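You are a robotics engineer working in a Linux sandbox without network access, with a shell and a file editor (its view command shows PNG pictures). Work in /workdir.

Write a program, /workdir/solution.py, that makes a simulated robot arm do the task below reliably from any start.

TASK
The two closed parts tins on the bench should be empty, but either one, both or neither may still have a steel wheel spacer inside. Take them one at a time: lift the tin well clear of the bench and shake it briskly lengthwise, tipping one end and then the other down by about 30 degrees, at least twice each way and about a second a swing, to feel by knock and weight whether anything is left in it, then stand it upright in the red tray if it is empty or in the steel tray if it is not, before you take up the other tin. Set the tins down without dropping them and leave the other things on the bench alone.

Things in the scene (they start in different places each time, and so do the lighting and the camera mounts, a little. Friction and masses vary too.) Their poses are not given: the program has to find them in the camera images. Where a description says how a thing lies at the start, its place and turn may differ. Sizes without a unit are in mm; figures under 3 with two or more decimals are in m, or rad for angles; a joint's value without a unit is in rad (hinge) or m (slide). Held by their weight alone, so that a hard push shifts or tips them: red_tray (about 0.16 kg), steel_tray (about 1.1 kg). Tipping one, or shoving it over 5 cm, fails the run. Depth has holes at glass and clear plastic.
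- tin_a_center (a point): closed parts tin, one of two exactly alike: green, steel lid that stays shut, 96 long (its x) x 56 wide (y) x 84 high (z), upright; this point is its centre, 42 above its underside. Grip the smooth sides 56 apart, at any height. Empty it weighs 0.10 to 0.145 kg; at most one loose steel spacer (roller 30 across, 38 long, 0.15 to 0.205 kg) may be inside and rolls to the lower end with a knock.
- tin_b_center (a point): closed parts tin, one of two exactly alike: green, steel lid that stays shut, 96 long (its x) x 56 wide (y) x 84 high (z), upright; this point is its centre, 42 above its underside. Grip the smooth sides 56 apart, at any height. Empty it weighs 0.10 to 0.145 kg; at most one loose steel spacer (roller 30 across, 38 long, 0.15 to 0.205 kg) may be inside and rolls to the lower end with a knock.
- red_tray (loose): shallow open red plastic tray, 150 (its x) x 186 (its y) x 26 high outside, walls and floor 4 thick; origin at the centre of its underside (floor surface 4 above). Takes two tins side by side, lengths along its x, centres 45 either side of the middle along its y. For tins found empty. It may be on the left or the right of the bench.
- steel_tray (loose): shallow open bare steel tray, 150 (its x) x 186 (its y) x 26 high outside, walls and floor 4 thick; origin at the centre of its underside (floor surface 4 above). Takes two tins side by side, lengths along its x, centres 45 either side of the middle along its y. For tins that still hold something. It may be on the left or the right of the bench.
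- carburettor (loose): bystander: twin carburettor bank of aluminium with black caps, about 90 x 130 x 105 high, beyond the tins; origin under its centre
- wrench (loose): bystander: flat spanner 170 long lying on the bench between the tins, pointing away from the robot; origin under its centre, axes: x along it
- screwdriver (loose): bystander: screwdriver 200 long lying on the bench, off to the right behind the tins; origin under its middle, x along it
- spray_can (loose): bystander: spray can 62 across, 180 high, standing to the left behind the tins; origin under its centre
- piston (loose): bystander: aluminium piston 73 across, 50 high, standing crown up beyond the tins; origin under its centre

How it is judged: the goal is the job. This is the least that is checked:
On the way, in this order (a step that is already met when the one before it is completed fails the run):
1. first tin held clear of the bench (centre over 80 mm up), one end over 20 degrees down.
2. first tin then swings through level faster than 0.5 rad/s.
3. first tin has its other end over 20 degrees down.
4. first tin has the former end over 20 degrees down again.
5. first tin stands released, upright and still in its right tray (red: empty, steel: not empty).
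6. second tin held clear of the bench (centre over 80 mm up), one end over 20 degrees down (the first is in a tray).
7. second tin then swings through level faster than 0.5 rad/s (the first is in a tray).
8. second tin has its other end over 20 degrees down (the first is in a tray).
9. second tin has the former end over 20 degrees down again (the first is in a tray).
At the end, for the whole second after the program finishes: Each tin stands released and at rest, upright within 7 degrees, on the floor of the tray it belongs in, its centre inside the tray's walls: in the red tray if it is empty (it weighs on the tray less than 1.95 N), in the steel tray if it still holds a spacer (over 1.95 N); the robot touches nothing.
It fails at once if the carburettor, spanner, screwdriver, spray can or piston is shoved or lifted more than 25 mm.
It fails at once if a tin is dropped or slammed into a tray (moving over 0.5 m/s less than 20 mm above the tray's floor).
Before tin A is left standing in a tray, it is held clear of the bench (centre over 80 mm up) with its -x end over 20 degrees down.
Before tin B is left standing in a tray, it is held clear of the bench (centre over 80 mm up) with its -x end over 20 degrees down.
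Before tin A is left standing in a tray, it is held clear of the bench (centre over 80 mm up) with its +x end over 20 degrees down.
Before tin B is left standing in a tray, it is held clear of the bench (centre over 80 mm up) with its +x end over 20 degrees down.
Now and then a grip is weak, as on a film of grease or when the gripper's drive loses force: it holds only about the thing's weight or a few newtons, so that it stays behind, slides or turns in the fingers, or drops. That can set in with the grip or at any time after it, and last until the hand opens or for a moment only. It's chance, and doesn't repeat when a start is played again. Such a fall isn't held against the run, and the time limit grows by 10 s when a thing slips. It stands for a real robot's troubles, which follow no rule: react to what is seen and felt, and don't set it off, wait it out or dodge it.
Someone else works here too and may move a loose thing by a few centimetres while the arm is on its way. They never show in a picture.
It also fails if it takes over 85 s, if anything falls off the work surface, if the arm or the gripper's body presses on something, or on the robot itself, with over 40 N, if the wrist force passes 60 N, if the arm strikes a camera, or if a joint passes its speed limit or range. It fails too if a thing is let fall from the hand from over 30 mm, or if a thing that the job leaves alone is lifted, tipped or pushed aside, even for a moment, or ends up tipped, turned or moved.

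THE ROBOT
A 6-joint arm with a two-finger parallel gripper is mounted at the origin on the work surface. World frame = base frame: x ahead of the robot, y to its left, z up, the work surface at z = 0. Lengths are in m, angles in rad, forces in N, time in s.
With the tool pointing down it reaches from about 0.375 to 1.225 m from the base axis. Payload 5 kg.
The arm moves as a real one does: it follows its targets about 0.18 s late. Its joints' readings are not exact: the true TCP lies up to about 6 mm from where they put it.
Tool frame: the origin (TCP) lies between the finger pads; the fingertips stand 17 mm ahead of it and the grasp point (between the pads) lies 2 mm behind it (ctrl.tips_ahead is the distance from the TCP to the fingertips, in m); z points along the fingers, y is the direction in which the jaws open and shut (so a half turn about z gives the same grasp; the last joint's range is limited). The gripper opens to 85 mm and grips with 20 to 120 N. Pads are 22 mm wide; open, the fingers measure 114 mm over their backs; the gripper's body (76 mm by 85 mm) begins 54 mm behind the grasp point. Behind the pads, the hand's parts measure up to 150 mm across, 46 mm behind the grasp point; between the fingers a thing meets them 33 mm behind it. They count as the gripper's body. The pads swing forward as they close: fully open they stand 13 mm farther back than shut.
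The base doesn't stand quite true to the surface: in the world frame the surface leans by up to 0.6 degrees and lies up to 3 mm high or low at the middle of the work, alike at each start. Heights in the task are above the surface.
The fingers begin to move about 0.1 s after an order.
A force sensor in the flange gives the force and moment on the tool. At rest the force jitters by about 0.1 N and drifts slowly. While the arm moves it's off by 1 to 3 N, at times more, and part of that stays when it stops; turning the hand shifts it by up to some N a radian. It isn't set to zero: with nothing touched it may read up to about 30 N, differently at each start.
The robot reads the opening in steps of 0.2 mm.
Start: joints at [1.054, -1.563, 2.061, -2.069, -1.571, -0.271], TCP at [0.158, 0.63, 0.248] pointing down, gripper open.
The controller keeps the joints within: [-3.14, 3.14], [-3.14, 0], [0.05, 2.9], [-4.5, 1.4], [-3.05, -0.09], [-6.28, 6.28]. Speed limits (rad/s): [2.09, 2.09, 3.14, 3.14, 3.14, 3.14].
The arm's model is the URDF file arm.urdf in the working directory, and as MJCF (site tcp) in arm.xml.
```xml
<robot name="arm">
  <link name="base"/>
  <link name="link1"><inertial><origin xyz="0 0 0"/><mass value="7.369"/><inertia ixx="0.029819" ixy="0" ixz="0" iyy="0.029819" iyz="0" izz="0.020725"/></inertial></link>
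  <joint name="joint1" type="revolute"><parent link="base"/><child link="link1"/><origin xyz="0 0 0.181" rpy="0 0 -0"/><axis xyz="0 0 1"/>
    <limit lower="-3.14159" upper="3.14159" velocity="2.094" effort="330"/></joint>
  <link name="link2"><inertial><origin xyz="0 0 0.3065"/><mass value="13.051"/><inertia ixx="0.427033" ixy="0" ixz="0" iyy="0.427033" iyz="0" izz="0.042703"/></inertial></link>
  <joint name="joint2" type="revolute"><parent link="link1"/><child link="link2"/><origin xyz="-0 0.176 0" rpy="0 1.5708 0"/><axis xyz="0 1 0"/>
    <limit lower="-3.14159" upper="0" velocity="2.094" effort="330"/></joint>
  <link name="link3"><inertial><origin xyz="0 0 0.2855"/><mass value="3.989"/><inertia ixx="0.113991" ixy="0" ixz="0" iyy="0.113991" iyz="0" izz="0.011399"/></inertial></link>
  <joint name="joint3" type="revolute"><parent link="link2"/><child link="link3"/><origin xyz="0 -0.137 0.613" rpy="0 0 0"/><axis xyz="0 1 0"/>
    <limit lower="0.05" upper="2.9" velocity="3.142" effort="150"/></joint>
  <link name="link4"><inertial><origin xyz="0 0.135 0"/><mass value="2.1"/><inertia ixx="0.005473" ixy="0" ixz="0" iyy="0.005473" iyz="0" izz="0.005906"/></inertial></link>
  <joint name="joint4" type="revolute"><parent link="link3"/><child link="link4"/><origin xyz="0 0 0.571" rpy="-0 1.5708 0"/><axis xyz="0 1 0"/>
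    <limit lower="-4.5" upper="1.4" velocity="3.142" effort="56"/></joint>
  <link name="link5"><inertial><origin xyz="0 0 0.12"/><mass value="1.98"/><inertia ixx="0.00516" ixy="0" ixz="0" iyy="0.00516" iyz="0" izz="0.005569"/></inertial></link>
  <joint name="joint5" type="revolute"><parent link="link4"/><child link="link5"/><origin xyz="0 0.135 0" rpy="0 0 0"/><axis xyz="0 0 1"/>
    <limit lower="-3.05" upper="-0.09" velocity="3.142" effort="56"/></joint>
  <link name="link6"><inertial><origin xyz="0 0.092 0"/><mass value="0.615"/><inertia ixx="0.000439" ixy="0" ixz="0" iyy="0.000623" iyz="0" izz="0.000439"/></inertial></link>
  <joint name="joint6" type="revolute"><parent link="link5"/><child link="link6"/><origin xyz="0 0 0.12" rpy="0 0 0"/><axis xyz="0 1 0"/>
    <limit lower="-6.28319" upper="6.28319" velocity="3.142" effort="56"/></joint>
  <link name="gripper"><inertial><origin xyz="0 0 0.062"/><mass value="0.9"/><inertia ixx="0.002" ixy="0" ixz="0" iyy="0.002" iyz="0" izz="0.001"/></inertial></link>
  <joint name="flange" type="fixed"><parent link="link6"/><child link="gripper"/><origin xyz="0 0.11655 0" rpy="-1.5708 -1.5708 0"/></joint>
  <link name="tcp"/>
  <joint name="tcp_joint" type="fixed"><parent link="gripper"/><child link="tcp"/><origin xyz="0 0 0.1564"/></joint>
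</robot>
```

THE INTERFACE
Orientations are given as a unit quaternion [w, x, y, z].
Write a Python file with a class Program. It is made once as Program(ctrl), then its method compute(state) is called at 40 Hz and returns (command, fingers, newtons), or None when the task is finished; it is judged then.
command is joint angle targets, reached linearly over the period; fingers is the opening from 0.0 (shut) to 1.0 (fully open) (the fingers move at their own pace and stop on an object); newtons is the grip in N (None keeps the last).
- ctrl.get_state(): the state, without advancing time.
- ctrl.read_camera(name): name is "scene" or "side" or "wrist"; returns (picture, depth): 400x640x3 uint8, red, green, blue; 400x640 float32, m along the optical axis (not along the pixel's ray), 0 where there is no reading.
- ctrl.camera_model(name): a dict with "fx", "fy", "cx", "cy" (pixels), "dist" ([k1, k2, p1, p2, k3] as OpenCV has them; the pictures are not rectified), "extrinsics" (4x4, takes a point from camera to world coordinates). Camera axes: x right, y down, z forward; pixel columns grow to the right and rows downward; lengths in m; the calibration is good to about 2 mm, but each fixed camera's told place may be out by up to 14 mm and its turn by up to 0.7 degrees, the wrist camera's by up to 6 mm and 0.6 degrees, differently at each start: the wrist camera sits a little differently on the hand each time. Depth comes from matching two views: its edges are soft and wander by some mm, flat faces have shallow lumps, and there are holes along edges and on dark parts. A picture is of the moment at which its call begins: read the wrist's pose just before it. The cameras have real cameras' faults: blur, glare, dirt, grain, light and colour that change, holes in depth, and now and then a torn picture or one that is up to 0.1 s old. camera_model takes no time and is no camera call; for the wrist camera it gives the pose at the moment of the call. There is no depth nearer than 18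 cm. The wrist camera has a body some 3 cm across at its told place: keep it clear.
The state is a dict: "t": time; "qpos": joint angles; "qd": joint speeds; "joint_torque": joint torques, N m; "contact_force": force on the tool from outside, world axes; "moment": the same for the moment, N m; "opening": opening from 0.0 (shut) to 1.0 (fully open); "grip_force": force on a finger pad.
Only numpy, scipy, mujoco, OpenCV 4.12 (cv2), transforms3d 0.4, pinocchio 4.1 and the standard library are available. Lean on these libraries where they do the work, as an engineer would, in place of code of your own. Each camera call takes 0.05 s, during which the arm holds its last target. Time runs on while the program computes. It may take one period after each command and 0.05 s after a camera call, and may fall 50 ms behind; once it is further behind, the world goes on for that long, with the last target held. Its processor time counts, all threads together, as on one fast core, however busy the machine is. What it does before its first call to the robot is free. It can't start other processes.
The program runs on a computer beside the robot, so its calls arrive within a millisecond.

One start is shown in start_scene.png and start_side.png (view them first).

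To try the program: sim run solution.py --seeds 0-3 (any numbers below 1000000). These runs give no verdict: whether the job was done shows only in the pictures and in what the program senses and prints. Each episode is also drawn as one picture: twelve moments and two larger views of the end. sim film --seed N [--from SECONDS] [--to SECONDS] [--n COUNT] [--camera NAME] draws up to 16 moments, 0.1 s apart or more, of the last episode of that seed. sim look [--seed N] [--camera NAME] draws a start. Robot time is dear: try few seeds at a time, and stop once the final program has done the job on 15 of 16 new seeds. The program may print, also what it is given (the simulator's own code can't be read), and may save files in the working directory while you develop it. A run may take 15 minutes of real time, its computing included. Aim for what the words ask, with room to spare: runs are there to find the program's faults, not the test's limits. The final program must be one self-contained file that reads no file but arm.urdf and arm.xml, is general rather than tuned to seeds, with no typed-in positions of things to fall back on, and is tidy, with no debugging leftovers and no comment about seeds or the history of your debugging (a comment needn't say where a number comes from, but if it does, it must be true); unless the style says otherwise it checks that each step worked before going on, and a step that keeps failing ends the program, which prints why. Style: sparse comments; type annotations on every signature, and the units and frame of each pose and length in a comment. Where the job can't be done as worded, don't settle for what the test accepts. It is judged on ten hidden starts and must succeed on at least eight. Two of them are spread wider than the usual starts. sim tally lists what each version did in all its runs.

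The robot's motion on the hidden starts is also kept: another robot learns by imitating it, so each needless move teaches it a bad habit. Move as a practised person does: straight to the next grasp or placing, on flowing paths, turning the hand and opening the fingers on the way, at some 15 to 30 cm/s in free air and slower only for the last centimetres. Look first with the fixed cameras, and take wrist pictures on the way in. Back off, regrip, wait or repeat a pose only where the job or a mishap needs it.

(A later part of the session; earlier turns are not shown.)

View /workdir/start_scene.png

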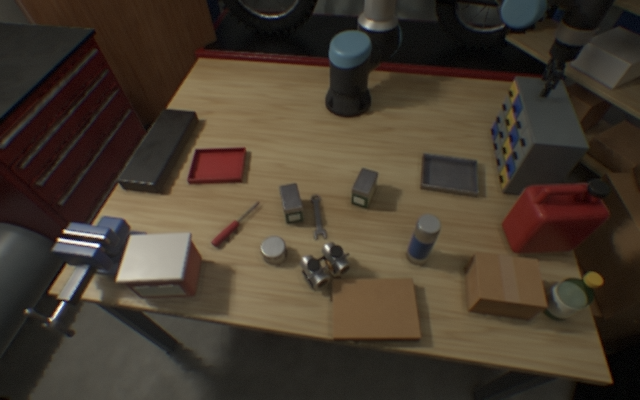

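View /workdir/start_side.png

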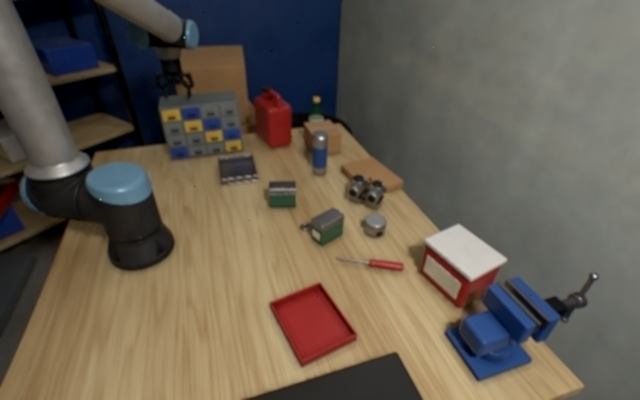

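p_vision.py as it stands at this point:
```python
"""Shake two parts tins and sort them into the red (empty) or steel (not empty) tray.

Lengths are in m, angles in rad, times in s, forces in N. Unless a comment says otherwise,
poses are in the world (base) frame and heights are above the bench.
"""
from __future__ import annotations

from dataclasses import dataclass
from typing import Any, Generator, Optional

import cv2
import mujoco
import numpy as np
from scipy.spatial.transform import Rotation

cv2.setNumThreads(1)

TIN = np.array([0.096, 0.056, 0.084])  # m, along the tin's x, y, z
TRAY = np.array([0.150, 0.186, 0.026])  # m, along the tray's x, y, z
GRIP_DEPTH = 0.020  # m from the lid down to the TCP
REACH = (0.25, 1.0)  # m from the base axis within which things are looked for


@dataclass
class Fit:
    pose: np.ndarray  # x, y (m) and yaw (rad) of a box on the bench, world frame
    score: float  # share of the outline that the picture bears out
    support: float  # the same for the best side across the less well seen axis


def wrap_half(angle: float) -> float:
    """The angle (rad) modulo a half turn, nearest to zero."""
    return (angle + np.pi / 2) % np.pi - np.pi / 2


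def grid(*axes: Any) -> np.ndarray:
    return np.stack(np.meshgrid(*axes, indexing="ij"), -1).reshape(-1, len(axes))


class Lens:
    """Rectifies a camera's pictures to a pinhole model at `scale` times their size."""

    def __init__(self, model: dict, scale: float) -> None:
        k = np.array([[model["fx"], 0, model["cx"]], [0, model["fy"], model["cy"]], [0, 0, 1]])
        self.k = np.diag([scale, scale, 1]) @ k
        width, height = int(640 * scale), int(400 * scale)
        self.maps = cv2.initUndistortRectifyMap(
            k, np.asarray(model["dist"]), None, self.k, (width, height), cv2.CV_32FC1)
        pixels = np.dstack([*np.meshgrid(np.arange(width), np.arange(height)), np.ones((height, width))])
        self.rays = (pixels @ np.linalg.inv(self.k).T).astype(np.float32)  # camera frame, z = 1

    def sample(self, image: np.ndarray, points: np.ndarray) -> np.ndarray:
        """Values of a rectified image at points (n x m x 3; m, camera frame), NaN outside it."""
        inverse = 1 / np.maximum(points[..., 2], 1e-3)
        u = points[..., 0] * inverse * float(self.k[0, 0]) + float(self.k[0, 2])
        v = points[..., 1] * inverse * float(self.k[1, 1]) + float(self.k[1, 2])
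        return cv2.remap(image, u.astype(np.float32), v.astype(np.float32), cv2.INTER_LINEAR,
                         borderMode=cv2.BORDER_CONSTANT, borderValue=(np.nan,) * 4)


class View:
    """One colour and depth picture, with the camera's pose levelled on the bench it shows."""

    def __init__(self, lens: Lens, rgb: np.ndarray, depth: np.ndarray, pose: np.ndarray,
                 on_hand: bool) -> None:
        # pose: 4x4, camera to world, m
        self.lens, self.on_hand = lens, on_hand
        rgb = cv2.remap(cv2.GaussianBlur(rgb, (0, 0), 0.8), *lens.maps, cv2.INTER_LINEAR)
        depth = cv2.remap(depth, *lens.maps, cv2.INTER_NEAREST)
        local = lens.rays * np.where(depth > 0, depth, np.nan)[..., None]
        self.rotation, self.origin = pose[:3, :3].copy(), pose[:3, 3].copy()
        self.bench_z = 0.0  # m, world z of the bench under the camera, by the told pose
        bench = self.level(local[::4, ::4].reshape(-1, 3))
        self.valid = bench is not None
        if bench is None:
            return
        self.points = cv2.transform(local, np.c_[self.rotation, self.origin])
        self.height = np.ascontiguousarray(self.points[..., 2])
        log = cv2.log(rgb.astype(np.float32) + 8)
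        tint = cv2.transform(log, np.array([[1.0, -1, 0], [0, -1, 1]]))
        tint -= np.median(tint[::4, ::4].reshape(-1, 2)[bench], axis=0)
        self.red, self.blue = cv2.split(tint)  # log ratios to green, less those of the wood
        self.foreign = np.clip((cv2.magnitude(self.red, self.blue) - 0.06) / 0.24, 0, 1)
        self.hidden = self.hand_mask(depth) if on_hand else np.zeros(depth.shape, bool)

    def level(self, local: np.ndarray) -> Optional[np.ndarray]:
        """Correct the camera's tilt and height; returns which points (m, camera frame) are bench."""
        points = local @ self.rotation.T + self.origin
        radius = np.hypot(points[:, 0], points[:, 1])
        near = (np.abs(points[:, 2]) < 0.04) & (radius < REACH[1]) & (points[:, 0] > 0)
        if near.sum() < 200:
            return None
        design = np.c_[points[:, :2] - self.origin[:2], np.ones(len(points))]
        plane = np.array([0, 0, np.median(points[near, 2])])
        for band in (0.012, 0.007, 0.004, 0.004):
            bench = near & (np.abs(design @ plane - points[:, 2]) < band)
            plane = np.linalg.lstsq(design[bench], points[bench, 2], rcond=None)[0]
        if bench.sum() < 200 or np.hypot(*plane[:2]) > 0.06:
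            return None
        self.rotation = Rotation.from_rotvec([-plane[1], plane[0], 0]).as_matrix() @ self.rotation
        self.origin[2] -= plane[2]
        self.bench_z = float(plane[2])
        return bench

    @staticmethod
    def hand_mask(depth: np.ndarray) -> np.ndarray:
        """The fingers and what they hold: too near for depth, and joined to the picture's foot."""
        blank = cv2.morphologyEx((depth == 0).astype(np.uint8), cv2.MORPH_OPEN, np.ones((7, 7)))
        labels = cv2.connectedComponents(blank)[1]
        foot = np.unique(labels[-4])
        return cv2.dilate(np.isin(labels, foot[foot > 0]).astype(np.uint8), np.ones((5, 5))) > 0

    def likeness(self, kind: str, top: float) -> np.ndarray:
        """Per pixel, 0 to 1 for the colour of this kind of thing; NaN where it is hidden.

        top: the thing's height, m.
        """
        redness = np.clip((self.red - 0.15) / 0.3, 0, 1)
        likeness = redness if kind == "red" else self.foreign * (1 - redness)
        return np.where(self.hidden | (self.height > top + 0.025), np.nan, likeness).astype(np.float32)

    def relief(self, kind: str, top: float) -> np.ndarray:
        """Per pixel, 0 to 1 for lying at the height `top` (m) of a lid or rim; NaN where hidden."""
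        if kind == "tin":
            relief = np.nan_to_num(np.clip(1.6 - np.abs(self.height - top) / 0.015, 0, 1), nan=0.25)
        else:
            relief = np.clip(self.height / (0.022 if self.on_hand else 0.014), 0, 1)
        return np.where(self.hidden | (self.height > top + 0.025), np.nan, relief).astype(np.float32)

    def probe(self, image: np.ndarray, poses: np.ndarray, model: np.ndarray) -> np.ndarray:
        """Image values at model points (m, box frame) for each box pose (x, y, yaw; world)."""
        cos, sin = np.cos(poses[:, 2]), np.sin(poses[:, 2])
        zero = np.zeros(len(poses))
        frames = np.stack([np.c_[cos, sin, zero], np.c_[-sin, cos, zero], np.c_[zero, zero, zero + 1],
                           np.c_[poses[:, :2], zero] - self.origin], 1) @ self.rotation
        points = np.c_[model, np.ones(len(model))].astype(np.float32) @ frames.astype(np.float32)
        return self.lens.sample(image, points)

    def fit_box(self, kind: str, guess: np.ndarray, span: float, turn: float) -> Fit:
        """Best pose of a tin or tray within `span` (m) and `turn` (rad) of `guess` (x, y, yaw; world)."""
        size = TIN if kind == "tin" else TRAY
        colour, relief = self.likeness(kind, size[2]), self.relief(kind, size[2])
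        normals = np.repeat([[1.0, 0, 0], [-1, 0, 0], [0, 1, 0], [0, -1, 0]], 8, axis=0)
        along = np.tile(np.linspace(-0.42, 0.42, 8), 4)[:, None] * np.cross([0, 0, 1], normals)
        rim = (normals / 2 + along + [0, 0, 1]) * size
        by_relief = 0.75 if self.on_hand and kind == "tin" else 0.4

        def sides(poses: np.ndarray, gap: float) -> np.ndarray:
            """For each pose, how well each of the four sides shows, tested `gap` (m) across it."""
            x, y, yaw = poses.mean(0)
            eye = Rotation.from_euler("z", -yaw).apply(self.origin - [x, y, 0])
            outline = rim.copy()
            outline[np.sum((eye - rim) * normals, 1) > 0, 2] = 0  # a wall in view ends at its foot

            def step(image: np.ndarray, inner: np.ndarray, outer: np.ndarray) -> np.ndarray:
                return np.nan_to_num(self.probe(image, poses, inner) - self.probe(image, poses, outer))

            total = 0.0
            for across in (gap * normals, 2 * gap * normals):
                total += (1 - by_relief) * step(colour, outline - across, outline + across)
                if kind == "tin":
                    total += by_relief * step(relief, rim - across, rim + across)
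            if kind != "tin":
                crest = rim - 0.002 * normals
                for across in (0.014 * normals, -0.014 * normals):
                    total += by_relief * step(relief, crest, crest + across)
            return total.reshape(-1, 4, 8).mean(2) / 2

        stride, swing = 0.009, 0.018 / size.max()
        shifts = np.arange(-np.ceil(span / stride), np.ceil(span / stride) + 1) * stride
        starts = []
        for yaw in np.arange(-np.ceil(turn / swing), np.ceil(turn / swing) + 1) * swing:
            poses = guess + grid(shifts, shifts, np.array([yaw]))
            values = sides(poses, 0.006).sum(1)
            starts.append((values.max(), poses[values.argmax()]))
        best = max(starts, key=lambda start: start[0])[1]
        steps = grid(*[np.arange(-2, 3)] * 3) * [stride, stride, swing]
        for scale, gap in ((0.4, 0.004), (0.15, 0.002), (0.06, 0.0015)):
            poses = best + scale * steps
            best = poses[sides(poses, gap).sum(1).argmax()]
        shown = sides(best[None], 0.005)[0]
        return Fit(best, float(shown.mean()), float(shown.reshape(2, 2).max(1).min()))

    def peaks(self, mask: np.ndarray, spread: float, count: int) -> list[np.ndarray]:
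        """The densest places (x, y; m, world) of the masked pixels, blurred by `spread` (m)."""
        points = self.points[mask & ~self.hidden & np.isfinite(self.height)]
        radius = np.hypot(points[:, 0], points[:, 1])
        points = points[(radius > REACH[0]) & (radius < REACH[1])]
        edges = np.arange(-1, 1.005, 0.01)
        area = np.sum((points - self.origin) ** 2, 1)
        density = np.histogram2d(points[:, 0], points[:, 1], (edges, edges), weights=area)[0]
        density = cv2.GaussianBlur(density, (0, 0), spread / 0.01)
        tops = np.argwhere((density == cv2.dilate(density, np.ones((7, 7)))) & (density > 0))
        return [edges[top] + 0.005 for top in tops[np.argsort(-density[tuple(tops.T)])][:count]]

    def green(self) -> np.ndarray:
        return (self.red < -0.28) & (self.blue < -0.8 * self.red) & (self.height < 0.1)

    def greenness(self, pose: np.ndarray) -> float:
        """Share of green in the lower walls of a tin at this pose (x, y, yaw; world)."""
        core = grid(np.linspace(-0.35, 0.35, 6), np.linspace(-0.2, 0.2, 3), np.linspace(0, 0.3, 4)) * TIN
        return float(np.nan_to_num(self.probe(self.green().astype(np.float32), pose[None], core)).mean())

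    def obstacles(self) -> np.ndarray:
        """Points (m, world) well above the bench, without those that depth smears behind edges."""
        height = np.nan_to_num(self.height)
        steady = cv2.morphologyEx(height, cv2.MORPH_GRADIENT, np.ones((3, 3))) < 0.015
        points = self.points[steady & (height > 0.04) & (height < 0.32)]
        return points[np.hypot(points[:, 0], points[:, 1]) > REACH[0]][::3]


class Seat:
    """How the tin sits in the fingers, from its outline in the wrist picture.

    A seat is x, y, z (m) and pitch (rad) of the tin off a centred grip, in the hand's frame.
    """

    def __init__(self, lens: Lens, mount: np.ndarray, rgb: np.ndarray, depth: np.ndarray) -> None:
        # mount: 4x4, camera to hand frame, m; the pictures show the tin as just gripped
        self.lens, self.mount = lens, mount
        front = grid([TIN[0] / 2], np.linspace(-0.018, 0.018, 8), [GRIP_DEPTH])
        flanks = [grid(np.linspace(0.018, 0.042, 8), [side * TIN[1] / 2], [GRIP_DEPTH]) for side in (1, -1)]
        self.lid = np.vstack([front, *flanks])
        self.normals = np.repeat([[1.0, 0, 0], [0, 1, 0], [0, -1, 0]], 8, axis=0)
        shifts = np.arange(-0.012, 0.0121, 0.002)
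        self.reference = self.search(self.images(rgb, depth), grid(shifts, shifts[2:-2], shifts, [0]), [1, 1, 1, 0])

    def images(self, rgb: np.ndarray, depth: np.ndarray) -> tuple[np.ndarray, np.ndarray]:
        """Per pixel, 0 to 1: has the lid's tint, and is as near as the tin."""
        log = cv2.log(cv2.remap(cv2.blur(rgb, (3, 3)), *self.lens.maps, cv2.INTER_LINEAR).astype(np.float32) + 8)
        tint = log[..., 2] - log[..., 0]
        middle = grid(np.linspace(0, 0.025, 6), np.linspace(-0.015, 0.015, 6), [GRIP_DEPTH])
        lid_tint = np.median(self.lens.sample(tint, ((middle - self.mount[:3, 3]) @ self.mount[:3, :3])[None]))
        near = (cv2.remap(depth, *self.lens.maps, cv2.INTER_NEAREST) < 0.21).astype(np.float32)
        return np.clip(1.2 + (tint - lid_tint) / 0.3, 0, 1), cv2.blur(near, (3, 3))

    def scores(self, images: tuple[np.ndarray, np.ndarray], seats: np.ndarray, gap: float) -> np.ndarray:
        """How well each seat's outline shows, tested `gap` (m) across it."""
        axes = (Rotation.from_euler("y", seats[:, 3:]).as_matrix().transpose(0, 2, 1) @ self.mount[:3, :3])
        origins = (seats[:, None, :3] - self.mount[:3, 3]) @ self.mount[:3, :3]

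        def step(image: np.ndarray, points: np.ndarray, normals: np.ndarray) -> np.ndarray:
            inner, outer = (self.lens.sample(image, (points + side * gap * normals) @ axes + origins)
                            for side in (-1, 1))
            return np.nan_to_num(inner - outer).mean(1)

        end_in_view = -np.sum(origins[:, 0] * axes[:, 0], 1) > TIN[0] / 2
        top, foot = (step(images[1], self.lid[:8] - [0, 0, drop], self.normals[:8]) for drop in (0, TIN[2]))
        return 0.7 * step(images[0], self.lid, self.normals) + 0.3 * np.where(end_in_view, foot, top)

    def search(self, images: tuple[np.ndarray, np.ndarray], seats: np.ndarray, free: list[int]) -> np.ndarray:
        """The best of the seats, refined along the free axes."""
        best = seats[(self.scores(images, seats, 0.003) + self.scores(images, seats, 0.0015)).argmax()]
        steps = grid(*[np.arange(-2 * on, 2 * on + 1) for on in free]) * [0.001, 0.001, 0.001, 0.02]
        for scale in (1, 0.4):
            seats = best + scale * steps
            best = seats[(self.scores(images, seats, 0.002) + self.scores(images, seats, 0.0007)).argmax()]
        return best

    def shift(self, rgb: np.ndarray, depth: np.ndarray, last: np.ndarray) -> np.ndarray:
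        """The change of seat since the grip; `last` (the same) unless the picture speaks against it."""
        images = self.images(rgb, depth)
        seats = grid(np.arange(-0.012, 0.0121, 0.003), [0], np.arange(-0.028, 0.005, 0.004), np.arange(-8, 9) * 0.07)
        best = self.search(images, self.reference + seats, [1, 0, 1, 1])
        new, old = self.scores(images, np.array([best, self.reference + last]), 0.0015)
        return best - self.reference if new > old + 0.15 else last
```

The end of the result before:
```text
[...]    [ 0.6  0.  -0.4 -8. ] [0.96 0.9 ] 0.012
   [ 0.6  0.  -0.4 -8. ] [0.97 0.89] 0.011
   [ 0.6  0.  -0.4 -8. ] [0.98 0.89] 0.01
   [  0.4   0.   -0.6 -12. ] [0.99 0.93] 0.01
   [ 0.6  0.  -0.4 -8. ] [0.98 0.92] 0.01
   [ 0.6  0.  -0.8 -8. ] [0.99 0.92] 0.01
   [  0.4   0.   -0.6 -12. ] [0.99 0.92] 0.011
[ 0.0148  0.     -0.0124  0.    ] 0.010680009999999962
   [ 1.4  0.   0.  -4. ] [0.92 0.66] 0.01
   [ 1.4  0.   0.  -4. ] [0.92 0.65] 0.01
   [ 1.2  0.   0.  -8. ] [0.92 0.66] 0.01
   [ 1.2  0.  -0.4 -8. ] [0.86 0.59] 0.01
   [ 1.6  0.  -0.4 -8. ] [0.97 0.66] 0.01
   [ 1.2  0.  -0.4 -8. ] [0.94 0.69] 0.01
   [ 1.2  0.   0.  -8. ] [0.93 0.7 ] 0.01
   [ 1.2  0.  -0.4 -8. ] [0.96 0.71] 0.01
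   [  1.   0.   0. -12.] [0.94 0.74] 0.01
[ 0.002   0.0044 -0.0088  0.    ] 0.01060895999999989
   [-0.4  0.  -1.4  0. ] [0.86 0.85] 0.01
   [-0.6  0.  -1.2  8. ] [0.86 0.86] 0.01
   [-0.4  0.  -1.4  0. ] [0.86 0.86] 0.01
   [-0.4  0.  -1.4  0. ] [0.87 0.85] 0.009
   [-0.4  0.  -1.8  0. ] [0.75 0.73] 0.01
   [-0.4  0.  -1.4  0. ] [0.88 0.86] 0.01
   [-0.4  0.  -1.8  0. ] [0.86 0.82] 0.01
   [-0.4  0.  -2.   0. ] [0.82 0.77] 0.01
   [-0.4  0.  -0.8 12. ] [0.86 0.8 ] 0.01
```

```bash
cd /workdir; sed -i 's/grid(shifts, shifts\[2:-2\], shifts, \[0\])/grid(shifts, shifts[2:-2], shifts - 0.004, [0])/' p_vision.py
python3 - <<'E'
s=open('p_vision.py').read()
s=s.replace('''GRIP_DEPTH = 0.020  # m from the lid down to the TCP
''','''TRAY_FLOOR = 0.004  # m
SLOT = 0.045  # m either side of a tray's middle, along its y
GRIP_DEPTH = 0.020  # m from the lid down to the TCP
GRIP_HEIGHT = TIN[2] - GRIP_DEPTH  # m from the tin's underside up to the TCP
SHAKE_HEIGHT = 0.165  # m, of the TCP
LOOK_HEIGHT = 0.19  # m, of the TCP, at which the wrist camera has depth on a lid
TILT = 0.54  # rad
SPEED, CLIMB, CREEP = 0.27, 0.17, 0.008  # m/s: across, up and down, onto a surface
STROKE = 0.085  # m, full opening of the fingers
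FIRM, LIGHT = 80.0, 20.0  # N of grip
PERIOD, LAG = 0.025, 0.18  # s
JOINT_SPEEDS = np.array([2.09, 2.09, 3.14, 3.14, 3.14, 3.14])  # rad/s
''').replace('''

@dataclass
class Fit:''','''LEVEL, HEIGHT, PITCH = [0, 1, 3], [2], [4]  # axes of a hand pose

Steps = Generator[None, None, Any]


class Mishap(Exception):
    """A step went wrong and may be tried again."""


class Slip(Mishap):
    """The tin is still in the fingers, but not held fast."""


class Failure(Exception):
    """The job cannot be finished."""


@dataclass
class Fit:''').replace("from typing import Any, Generator, Optional","from typing import Any, Callable, Generator, Optional").replace('''def wrap_half(''','''@dataclass
class Thing:
    kind: str  # "tin", "red" or "steel"
    pose: np.ndarray  # x, y (m) and yaw (rad), world frame
    base: float = 0.0  # m, world z of what it stands on
    confirmed: bool = False  # the last two wrist pictures agree on the pose


def turned(vector: Any, angle: float) -> np.ndarray:
    """A 2-vector turned counter-clockwise by an angle (rad)."""
    cos, sin = np.cos(angle), np.sin(angle)
    return np.array([[cos, -sin], [sin, cos]]) @ vector


def wrap_half(''')
open('p_vision.py','w').write(s)
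E
cat > p_ctrl.py <<'E'


def judge_shake(samples: np.ndarray, unloaded: float, swings: list[float]) -> tuple[float, float]:
    """The knock (N m) and the tin's weight (N) felt in a lift and shake.

    samples: rows of time (s), pitch (rad), moment about the jaws' axis (N m), upward force (N).
    unloaded: the upward force before the grip. swings: the times at which each swing ended.
    """
    t, pitch, moment, force = samples.T
    weight = unloaded - np.mean(force[np.abs(pitch) < 0.15])
    spin_up = np.gradient(np.gradient(pitch, t), t)
    tipping = np.cumsum(np.abs(pitch) > 0.05) > 0
    rigid = np.c_[np.ones(len(t)), np.sin(pitch), np.cos(pitch), spin_up]
    rest = np.abs(moment - rigid @ np.linalg.lstsq(rigid[tipping], moment[tipping], rcond=None)[0])
    peaks = [rest[(t > end - 0.5) & (t < end + 0.5)].max() for end in swings]
    return float(np.median(peaks)), float(weight)


class Program:
    def __init__(self, ctrl: Any) -> None:
        self.ctrl = ctrl
        self.arm = Arm()
        self.lenses = {name: Lens(ctrl.camera_model(name), 1) for name in ("scene", "side", "wrist")}
        self.coarse_lens = Lens(ctrl.camera_model("wrist"), 0.5)
        self.sense(ctrl.get_state())
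        self.command = np.array(self.state["qpos"])  # rad
        self.command_time = self.t
        self.path = Path(self.hand)
        self.arrival = self.t  # when the planned travel across the bench ends
        self.fingers, self.grip = 1.0, LIGHT
        self.tins: list[Thing] = []
        self.trays: dict[str, Thing] = {}
        self.filled: dict[str, float] = {}  # per tray, where a tin stands: m along the tray's y
        self.clutter = np.zeros((0, 3))  # m, world
        self.seat: Optional[Seat] = None  # set while a tin is held
        self.shift = np.zeros(4)  # change of seat since the grip
        self.hang = GRIP_HEIGHT  # m from the TCP down to the held tin's underside, as gripped
        self.steps = self.run()

    def compute(self, state: dict) -> Optional[tuple[np.ndarray, float, float]]:
        self.sense(state)
        try:
            next(self.steps)
        except StopIteration:
            return None
        except Failure as failure:
            print(f"Stopped: {failure}")
            return None
        now = self.ctrl.get_state()["t"]
        move = self.arm.solve(self.path.at(now + PERIOD), self.command) - self.command
        allowed = 0.85 * JOINT_SPEEDS * np.clip(now - self.command_time, PERIOD, 4 * PERIOD)
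        self.command = self.command + move / max(1.0, np.max(np.abs(move) / allowed))
        self.command_time = now
        return self.command, self.fingers, self.grip

    def sense(self, state: dict) -> None:
        self.state, self.t = state, state["t"]
        self.hand = self.arm.pose(state["qpos"])
        self.lift = float(state["contact_force"][2])  # N, upward, with the sensor's offset

    # Seeing

    def picture(self, name: str) -> tuple[np.ndarray, np.ndarray, np.ndarray]:
        """Colour, depth (m) and the camera-to-world pose (4x4, m)."""
        pose = np.array(self.ctrl.camera_model(name)["extrinsics"])
        rgb, depth = self.ctrl.read_camera(name)
        self.t = self.ctrl.get_state()["t"]
        return rgb, depth, pose

    def fixed_views(self) -> list[View]:
        views = [View(self.lenses[name], *self.picture(name), on_hand=False) for name in ("scene", "side")]
        return [view for view in views if view.valid]

    @staticmethod
    def find_tins(views: list[View], count: int, known: list[Thing]) -> list[Thing]:
        """Up to `count` upright tins other than the known ones: a lid in one view, green walls in any."""
        seeds = [place for view in views[::-1] for place in view.peaks(view.green(), 0.025, 3)]
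        seeds += [place for view in views for place in view.peaks(np.abs(view.height - TIN[2]) < 0.01, 0.02, 12)]
        found: list[Thing] = []

        def new(place: np.ndarray) -> bool:
            return all(np.linalg.norm(place[:2] - tin.pose[:2]) > 0.055 for tin in found + known)

        for seed in filter(new, seeds):
            for view in views:
                fit = view.fit_box("tin", np.r_[seed, 0], 0.05, np.pi / 2)
                if fit.score > 0.3 and new(fit.pose) and max(v.greenness(fit.pose) for v in views) > 0.15:
                    found.append(Thing("tin", fit.pose))
                    break
            if len(found) == count:
                break
        return found

    @staticmethod
    def find_tray(views: list[View], kind: str) -> Optional[Thing]:
        best = Fit(np.zeros(3), 0.0, 0.0)
        for view in views:
            low = (view.likeness(kind, TRAY[2]) > 0.5) & (np.abs(view.height - 0.005) < 0.025)
            for place in view.peaks(low, 0.04, 3):
                fit = view.fit_box(kind, np.r_[place, 0], 0.04, np.pi / 2)
                if fit.score > best.score and view.is_shallow(fit.pose):
                    best = fit
                if best.score > 0.38:
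                    return Thing(kind, best.pose)
        return Thing(kind, best.pose) if best.score > 0.2 else None

    def survey(self) -> Steps:
        for _ in range(4):
            views = self.fixed_views()
            tins = self.find_tins(views, 2, [])
            trays = {kind: self.find_tray(views, kind) for kind in ("red", "steel")}
            yield
            if len(tins) == 2 and all(trays.values()):
                self.tins = sorted(tins, key=lambda tin: np.linalg.norm(tin.pose[:2] - self.hand[:2]))
                self.trays = trays
                points = views[0].obstacles()
                own = np.linalg.norm(points[:, :2] - self.hand[:2], axis=1) < 0.13
                self.clutter = points[~own]
                return
        raise Failure("the fixed cameras do not show two tins and both trays")

    def track(self, thing: Thing) -> None:
        """Update a thing's pose, and the seat of a held tin, from a wrist picture."""
        rgb, depth, pose = self.picture("wrist")
        if self.seat:
            self.shift = self.seat.shift(rgb, depth, self.shift)
        view = View(self.coarse_lens, rgb, depth, pose, on_hand=True)
        if not view.valid:
            return
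        fit = view.fit_box(thing.kind, thing.pose, 0.054, 0.35)
        if thing.kind != "tin" and not thing.confirmed and thing.kind not in self.filled:
            crosswise = view.fit_box(thing.kind, fit.pose + [0, 0, np.pi / 2], 0.027, 0.1)
            if crosswise.score > fit.score + 0.08:
                fit = crosswise
        if fit.support > (0.45 if thing.kind == "tin" else 0.18) and fit.score > (0.4 if thing.kind == "tin" else 0.17):
            thing.confirmed = bool(np.linalg.norm((fit.pose - thing.pose) * [1, 1, 0.05]) < 0.005)
            thing.pose = fit.pose
            thing.base = view.bench_z

    # Moving

    def wait(self, until: float) -> Steps:
        while self.t < until:
            yield from self.tick()

    def tick(self) -> Steps:
        """Let one period pass, minding a held tin."""
        yield
        if self.seat and self.state["opening"] * STROKE < TIN[1] - 0.012:
            self.seat = None
            raise Mishap("the tin slipped out of the fingers")

    def climb(self, z: float, begin: float, speed: float = CLIMB) -> float:
        """Plan a move up or down to z (m, world); returns when it ends."""
        return self.path.stroke(HEIGHT, z, begin, abs(z - self.path.goal[2]) / speed + 0.35, 0.35)

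    def facing(self, pose: np.ndarray) -> float:
        """The hand's yaw (rad) along a thing at x, y, yaw (world), camera away from the base."""
        outward = np.arctan2(pose[1], pose[0])
        planned = self.path.goal[3]
        about = planned if abs(planned - outward) < 1.2 else outward
        return float(about + wrap_half(pose[2] - about))

    def highest_on_way(self, goal: np.ndarray, radius: float) -> float:
        """Height (m) of the tallest thing within `radius` (m) of the way to goal (x, y; world)."""
        start = self.path.goal[:2]
        way = goal - start
        share = np.clip((self.clutter[:, :2] - start) @ way / max(way @ way, 1e-9), 0, 1)
        near = np.linalg.norm(start + share[:, None] * way - self.clutter[:, :2], axis=1) < radius
        return float(np.sort(np.r_[np.zeros(5), self.clutter[near, 2]])[-5])

    def travel(self, goal: np.ndarray, cruise: float, free: float) -> None:
        """Plan a rise to `cruise` and, once above `free` (m, world), a move over to a hand pose."""
        if cruise > self.path.goal[2]:
            self.climb(cruise, self.t)
        begin = max(self.t, self.path.time_above(free, self.t) - 0.15)
        way = goal - self.path.goal
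        duration = max(np.linalg.norm(way[:2]) / SPEED, abs(way[3]) / 1.0, 0.1) + 0.55
        self.arrival = self.path.stroke(LEVEL + PITCH, goal[LEVEL + PITCH], begin, duration, 0.55)

    def over_tin(self, tin: Thing) -> np.ndarray:
        """The hand pose (m, rad; world) that grips a standing tin."""
        return np.array([*tin.pose[:2], tin.base + GRIP_HEIGHT, self.facing(tin.pose), 0])

    def standing(self, place: np.ndarray, floor: float) -> np.ndarray:
        """The hand pose that stands the held tin at x, y, yaw on a floor at z (m, rad; world)."""
        yaw, pitch = self.facing(place), -self.shift[3]
        ahead, up = turned(self.shift[[0, 2]], -pitch)
        return np.array([*(place[:2] - turned([ahead, 0], yaw)), floor + self.hang - up, yaw, pitch])

    def head_for(self, tin: Thing) -> None:
        tallest = self.highest_on_way(tin.pose[:2], 0.09)
        here = self.path.at(self.t)[2]
        free = max(here + 0.02 * (here > 0.23), TIN[2] + 0.035, tallest + 0.03 * (tallest > 0.12))
        self.travel(self.over_tin(tin), max(LOOK_HEIGHT + 0.02, free + 0.02), free)
        tin.confirmed = False

    def home_in(self, thing: Thing, aim: Callable[[], np.ndarray], hover: float, clear: float, short: float) -> Steps:
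        """Come down on a thing as the travel ends, steering by wrist pictures.

        aim gives the final hand pose. Heights are m above that pose: pictures are good down to
        `hover`, nothing can be touched above `clear`, and the descent is planned to `short`.
        """
        speed = 0.11 if self.seat else CLIMB
        lead = 0.5 if self.seat else 0.6 + max(0, self.path.goal[2] - 0.25) / speed
        end = self.climb(aim()[2] + short, max(self.t, self.arrival - lead), speed)
        next_look, deadline = self.arrival - 0.6, max(self.t, self.arrival) + 5
        steered, waiting = self.arrival, False
        while True:
            goal = aim()
            miss = 0.0
            if self.t >= next_look and self.hand[2] > goal[2] + hover - 0.012:
                next_look = self.t + 0.25
                self.track(thing)
                goal = aim()
                miss = np.linalg.norm((goal - self.path.goal) * [1, 1, 0, 0.06, 0.06])
                if miss > 0.0025:
                    done = self.path.stroke(LEVEL + PITCH, goal[LEVEL + PITCH], self.t, 0.35 + miss / 0.15)
                    steered = done if miss > 0.007 else steered
                if not waiting:
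                    self.path.stroke(HEIGHT, goal[2] + short, self.t, 0.4)
            low = self.path.at(self.t + 0.2)[2] < goal[2] + clear
            if not waiting and low and (not thing.confirmed or steered > self.t + 0.25):
                self.path.brake(self.t)
                steered = self.path.stroke([0, 1, 2, 3, 4], goal + [0, 0, hover + 0.01, 0, 0], self.t, 0.7)
                waiting = True
            elif waiting and thing.confirmed and self.t > steered - 0.2:
                end, waiting = self.climb(goal[2] + short, self.t, speed), False
            elif not waiting and self.path.at(self.t)[2] < goal[2] + clear and self.hand[2] < goal[2] + hover - 0.012:
                return end
            if self.t > deadline:
                raise Mishap(f"the wrist camera does not find the {thing.kind}" + " tray" * (thing.kind != "tin"))
            yield from self.tick()

    def feel_down(self, until: float, threshold: float) -> Steps:
        """Follow the path until a time, or stop on a rise in upward force (N); True if it touched."""
        readings = [self.lift]
        while self.t < until:
            yield from self.tick()
            if self.lift > np.median(readings[-20:]) + threshold:
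                self.path = Path(np.r_[self.path.at(self.t)[:2], self.hand[2] + 0.0003, self.path.goal[3:]])
                return True
            readings.append(self.lift)
        return False

    # The job

    def pick(self, tin: Thing) -> Steps:
        """Grip the tin that the hand is heading for; returns the upward force (N) read unloaded."""
        self.fingers, self.grip = 1.0, LIGHT
        end = yield from self.home_in(tin, lambda: self.over_tin(tin), 0.095, 0.045, 0.0)
        readings = []
        while self.t < end + 0.1:
            readings.append(self.lift)
            yield
            if self.lift > np.median(readings) + 8:
                self.path = Path(self.hand + [0, 0, 0.002, 0, 0])
                raise Mishap("a finger met something on the way down")
        self.fingers = (TIN[1] - 0.012) / STROKE
        deadline = self.t + 1.5
        while self.state["grip_force"] < LIGHT / 2 and self.t < deadline:
            if self.state["opening"] * STROKE > TIN[1] + 0.008:
                readings.append(self.lift)
            yield
        if abs(self.state["opening"] * STROKE - TIN[1]) > 0.006 or self.t >= deadline:
            raise Mishap("the fingers did not close firmly on the tin")
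        self.fingers, self.grip = 0.0, FIRM
        yield from self.wait(self.t + 0.15)
        self.hang = self.hand[2] - tin.base
        hand = self.arm.frame(self.state["qpos"])
        hand[:3, :3] = hand[:3, :3] @ self.arm.down
        rgb, depth, camera = self.picture("wrist")
        self.seat = Seat(self.lenses["wrist"], np.linalg.inv(hand) @ camera, rgb, depth)
        self.shift = np.zeros(4)
        return float(np.mean(readings[-20:]))

    def slipped(self) -> bool:
        return bool(np.linalg.norm(self.shift[:3]) > 0.006 or abs(self.shift[3]) > 0.08)

    def check_seat(self) -> None:
        for _ in range(2):
            self.shift = self.seat.shift(*self.picture("wrist")[:2], self.shift)
            if not self.slipped():
                return
        raise Slip("the tin moved in the fingers")

    def shake(self, tin: Thing, unloaded: float) -> Steps:
        """Lift the tin and tip it twice each way; returns the tray it belongs in."""
        lifted = self.t + 0.2 + LAG
        end = self.climb(tin.base + SHAKE_HEIGHT, self.t) - 0.25
        swings = []
        for pitch, duration in ((TILT, 0.75), (-TILT, 1.0), (TILT, 1.0), (-TILT, 1.0), (0.0, 0.75)):
            end = self.path.stroke(PITCH, pitch, end, duration, 0.43)
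            swings.append(end)
        samples, looks = [], swings[:4]
        while self.t < end - 0.15:
            yield from self.tick()
            if self.state["grip_force"] < LIGHT / 2:
                raise Slip("the grip lost its force")
            if self.t > lifted:
                jaws = turned([0, 1], self.hand[3])
                samples.append((self.t, self.hand[4], self.state["moment"][:2] @ jaws, self.lift))
            if looks and self.t >= looks[0] - 2 * PERIOD:
                looks.pop(0)
                self.check_seat()
        knock, weight = judge_shake(np.array(samples), unloaded, swings[:4])
        evidence = np.clip(np.log2(knock / 0.08), -2, 2) + np.clip((weight - 1.95) / 0.8, -1.5, 1.5)
        kind = "steel" if evidence > 0 else "red"
        print(f"Knock {knock:.3f} N m, weight {weight:.2f} N: {kind} tray")
        return kind

    def touch_down(self, end: float, z: float) -> Steps:
        """Creep on from a descent that ends at time `end` until the tin stands, expected at TCP z (m)."""
        self.grip = LIGHT
        speed = 2 * CREEP if self.slipped() else CREEP
        depth = self.path.goal[2] - z + 0.012
        end = self.path.stroke(HEIGHT, z - 0.012, max(self.t, end - 0.25), depth / speed + 0.25, 0.25)
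        if not (yield from self.feel_down(end + LAG, 5.0)):
            raise Mishap("the tin did not touch down")

    def release(self) -> Steps:
        self.seat = None
        self.fingers = (TIN[1] + 0.012) / STROKE
        deadline = self.t + 1.0
        while self.state["opening"] < self.fingers - 0.04 and self.t < deadline:
            yield

    def choose_slot(self, tray: Thing) -> float:
        """Where the tin goes, in m along the tray's y."""
        if tray.kind in self.filled:
            return -self.filled[tray.kind]
        if self.filled:
            return 0.0
        tall = self.clutter[self.clutter[:, 2] > 0.1, :2]

        def merit(side: float) -> float:
            place = tray.pose[:2] + turned([0, side], tray.pose[2])
            room = np.linalg.norm(tall - place, axis=1).min(initial=0.13)
            return 10 * room - np.linalg.norm(place - self.hand[:2])

        return max((SLOT, -SLOT), key=merit)

    def place(self, tray: Thing) -> Steps:
        """Carry the held tin to a tray and stand it there; returns its slot and pose (world)."""
        across = turned([0, 1], tray.pose[2])
        side = self.choose_slot(tray)

        def slot() -> np.ndarray:
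            offset = turned([0, side], tray.pose[2])
            return tray.pose + [*offset, 0]

        def aim() -> np.ndarray:
            return self.standing(slot(), tray.base + TRAY_FLOOR)

        tray.base, tray.confirmed = self.tins[0].base, False
        free = tray.base + max(self.highest_on_way(slot()[:2], 0.075), TIN[2] + TRAY_FLOOR) + self.hang + 0.01
        self.travel(aim(), free + 0.012, free)
        for _ in range(3):
            end = yield from self.home_in(tray, aim, 0.06, 0.032, 0.003)
            if self.slipped():
                self.path.stroke(HEIGHT, aim()[2] + 0.01, self.t, max(end - self.t, 0.2))
            yield from self.touch_down(end, aim()[2])
            if self.hand[2] < aim()[2] + 0.012:
                yield from self.release()
                return side, slot()
            print("The tin met something above the tray's floor; looking again")
            self.grip, tray.confirmed = FIRM, False
            self.arrival = self.climb(aim()[2] + 0.1, self.t) + 0.6
        raise Failure("the tin does not go down into the tray")

    def put_back(self, tin: Thing) -> Steps:
        """Stand a tin that is not held fast where it was taken from."""
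        self.path.brake(self.t)
        goal = self.standing(tin.pose, tin.base)
        way = goal - self.path.goal
        duration = 0.5 + max(np.linalg.norm(way[:2]) / SPEED, abs(way[4]) / 1.5)
        over = self.path.stroke(LEVEL + PITCH, goal[LEVEL + PITCH], self.t, duration)
        begin = over - 0.4 if np.linalg.norm(way[:2]) > 0.03 else self.t + 0.2
        slowing = self.climb(goal[2] + 0.035, begin) - 0.35
        yield from self.wait(max(slowing, over))
        self.shift = self.seat.shift(*self.picture("wrist")[:2], self.shift)
        goal = self.standing(tin.pose, tin.base)
        self.path.stroke(PITCH, goal[4], self.t, 0.5)
        end = self.climb(goal[2] + 0.01, self.t, 0.04)
        yield from self.touch_down(end, goal[2])
        yield from self.release()

    def find_again(self, tin: Thing) -> Steps:
        """After a mishap, lift the open hand clear and find the tin."""
        self.path.brake(self.t)
        self.fingers, self.grip = max(self.state["opening"], (TIN[1] + 0.012) / STROKE), LIGHT
        end = self.climb(max(self.path.goal[2], LOOK_HEIGHT + 0.03), self.t)
        end = max(end, self.path.stroke(PITCH, 0.0, self.t + 0.1, 0.7))
        yield from self.wait(end)
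        others = [other for other in self.tins if other is not tin]
        for _ in range(3):
            view = View(self.coarse_lens, *self.picture("wrist"), on_hand=True)
            seeds = view.peaks(np.abs(view.height - TIN[2]) < 0.015, 0.02, 4) if view.valid else []
            for seed in sorted(seeds, key=lambda place: np.linalg.norm(place - self.hand[:2])):
                fit = view.fit_box("tin", np.r_[seed, 0], 0.036, np.pi / 2)
                if fit.score > 0.5 and all(np.linalg.norm(fit.pose[:2] - o.pose[:2]) > 0.055 for o in others):
                    tin.pose = fit.pose
                    return
            for found in self.find_tins(self.fixed_views(), 1, others):
                tin.pose = found.pose
                return
            yield from self.wait(self.t + 0.2)
        raise Failure("the tin is no longer seen standing upright")

    def stands(self, tin: Thing) -> Steps:
        """Check, as the hand rises, that the released tin stands level where it was put."""
        for height in (0.155, 0.17, 0.18):
            while self.hand[2] < tin.base + height and self.hand[2] < self.path.goal[2] - 0.003:
                yield
            view = View(self.coarse_lens, *self.picture("wrist"), on_hand=True)
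            if view.valid and view.lid_is_level(view.fit_box("tin", tin.pose, 0.018, 0.2)):
                return
            yield
        raise Mishap("the tin does not stand level in the tray")

    def sort(self, tin: Thing, following: Optional[Thing]) -> Steps:
        kind = None
        for _ in range(5):
            try:
                unloaded = yield from self.pick(tin)
                kind = kind or (yield from self.shake(tin, unloaded))
                side, tin.pose = yield from self.place(self.trays[kind])
                tin.base = self.trays[kind].base + TRAY_FLOOR
                if following:
                    self.head_for(following)
                else:
                    self.climb(LOOK_HEIGHT, self.t)
                yield from self.stands(tin)
                self.filled[kind] = side
                return
            except Mishap as mishap:
                print(f"At {self.t:.1f} s {mishap}")
            if self.seat:
                try:
                    yield from self.put_back(tin)
                except Mishap as mishap:
                    print(f"At {self.t:.1f} s {mishap}")
                    yield from self.release()
            yield from self.find_again(tin)
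            self.head_for(tin)
        raise Failure("five tries at one tin went wrong")

    def run(self) -> Steps:
        yield from self.survey()
        first, second = self.tins
        self.head_for(first)
        yield from self.sort(first, second)
        yield from self.sort(second, None)
        while abs(self.hand[2] - self.path.goal[2]) > 0.002:
            yield
        print("Both tins are sorted")
E
python3 - <<'E'
s=open('/workdir/p_vision.py').read()
s=s.replace('''    def obstacles(''','''    def is_shallow(self, pose: np.ndarray) -> bool:
        """Whether a tray at this pose (x, y, yaw; world) has its floor down at the bench."""
        floor = grid(np.linspace(-0.3, 0.3, 5), np.linspace(-0.3, 0.3, 5), [0]) * TRAY
        return bool(np.mean(self.probe(self.height, pose[None], floor) > 0.018) < 0.35)

    def lid_is_level(self, fit: Fit) -> bool:
        """Whether a fitted tin's lid lies all at the height of one standing on the bench or in a tray."""
        lid = grid(np.linspace(-0.38, 0.38, 7), np.linspace(-0.3, 0.3, 5), [1]) * TIN
        heights = self.probe(self.height, fit.pose[None], lid)
        heights = heights[np.isfinite(heights)] - TIN[2] - TRAY_FLOOR / 2
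        return fit.score > 0.3 and len(heights) > 5 and bool(np.mean(np.abs(heights) < 0.007) > 0.85)

    def obstacles(''')
open('/workdir/p_vision.py','w').write(s)
E
cat > dev_tail.py <<'E'

import pickle,time,os
_P=Program
class Program(_P):
    def __init__(s,c):
        s.log=[];s.pics=[];s.ev=[];s.id=time.time_ns();super().__init__(c)
    def picture(s,n):
        t=s.t;r,d,p=super().picture(n)
        s.pics.append((n,t,s.hand.copy(),s.ctrl.camera_model(n),p,r,d));return r,d,p
    def track(s,th):
        super().track(th);s.ev.append(f'{s.t:.2f} {th.kind} hand {s.hand.round(3)} pose {th.pose.round(4)} base {th.base:.4f} {th.confirmed} shift {(s.shift*1e3).round(0)}')
    def check_seat(s):
        try: super().check_seat()
        finally: s.ev.append(f'{s.t:.2f} seat {(s.shift*1e3).round(0)}')
    def release(s):
        s.ev.append(f'{s.t:.2f} release {s.hand.round(4)} hang {s.hang:.4f}');yield from super().release()
    def compute(s,st):
        try: r=super().compute(st)
        except Exception: s.dump();raise
        s.log.append(dict(st,pose=s.hand,cmd=s.path.at(s.t),grip=s.grip))
        if r is None: s.dump()
        return r
    def dump(s):
        k=f'data/r{s.id}';print(k)
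        pickle.dump(s.log,open(k+'.log','wb'));open(k+'.txt','w').write('\n'.join(s.ev)+'\n')
        pickle.dump([(*p[:5],cv2.imencode('.jpg',p[5],[1,95])[1],(p[6]*1e4).clip(0,65e3).astype('u2')) for p in s.pics[:90]],open(k+'.pic','wb'))
E
cat > mk.sh <<'E'
cat p_vision.py p_motion.py p_ctrl.py > solution.py; cat solution.py dev_tail.py > dev.py
E
sh mk.sh; sim run dev.py --seeds 0-3
```

```text
seed 0: ran (27.21 s, 0.21 s of it while the program computed)
  peaks (forces smoothed over 0.04 s; joint_speed as a share of its limit): {'wrist_N': 13.09, 'joint_speed': 0.7}
  printed:
    Knock 0.609 N m, weight 2.35 N: steel tray
    Knock 0.032 N m, weight 0.63 N: red tray
    Both tins are sorted
    data/r1799214737314841160
seed 1: ran (28.17 s, 0.28 s of it while the program computed)
  peaks (forces smoothed over 0.04 s; joint_speed as a share of its limit): {'wrist_N': 13.12, 'joint_speed': 0.78}
  printed:
    Knock 0.044 N m, weight 1.38 N: red tray
    Knock 0.537 N m, weight 2.31 N: steel tray
    Both tins are sorted
    data/r1799214737313477490
seed 2: ran (26.87 s, 0.15 s of it while the program computed)
  peaks (forces smoothed over 0.04 s; joint_speed as a share of its limit): {'wrist_N': 11.39, 'joint_speed': 0.77}; upsets: ['red_tray was moved 19 mm at 11.0 s']
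  printed:
    Knock 0.036 N m, weight 0.83 N: red tray
    Knock 0.492 N m, weight 3.39 N: steel tray
    Both tins are sorted
    data/r1799214737313460720
seed 3: ran (40.48 s, 0.2 s of it while the program computed)
  peaks (forces smoothed over 0.04 s; joint_speed as a share of its limit): {'wrist_N': 24.38, 'joint_speed': 0.75}; upsets: ['red_tray was moved 25 mm at 15.4 s']
  printed:
    Knock 0.357 N m, weight 3.06 N: steel tray
    At 19.2 s the tin moved in the fingers
    At 25.9 s the grip lost its force
    At 26.1 s the tin slipped out of the fingers
    Knock 0.029 N m, weight 0.60 N: red tray
    Both tins are sorted
    data/r1799214737363891777
seed 0 drawn, picture: /workdir/pics/film_16_0.png
seed 1 drawn, picture: /workdir/pics/film_16_1.png
seed 2 drawn, picture: /workdir/pics/film_16_2.png
seed 3 drawn, picture: /workdir/pics/film_16_3.png
4 run
```

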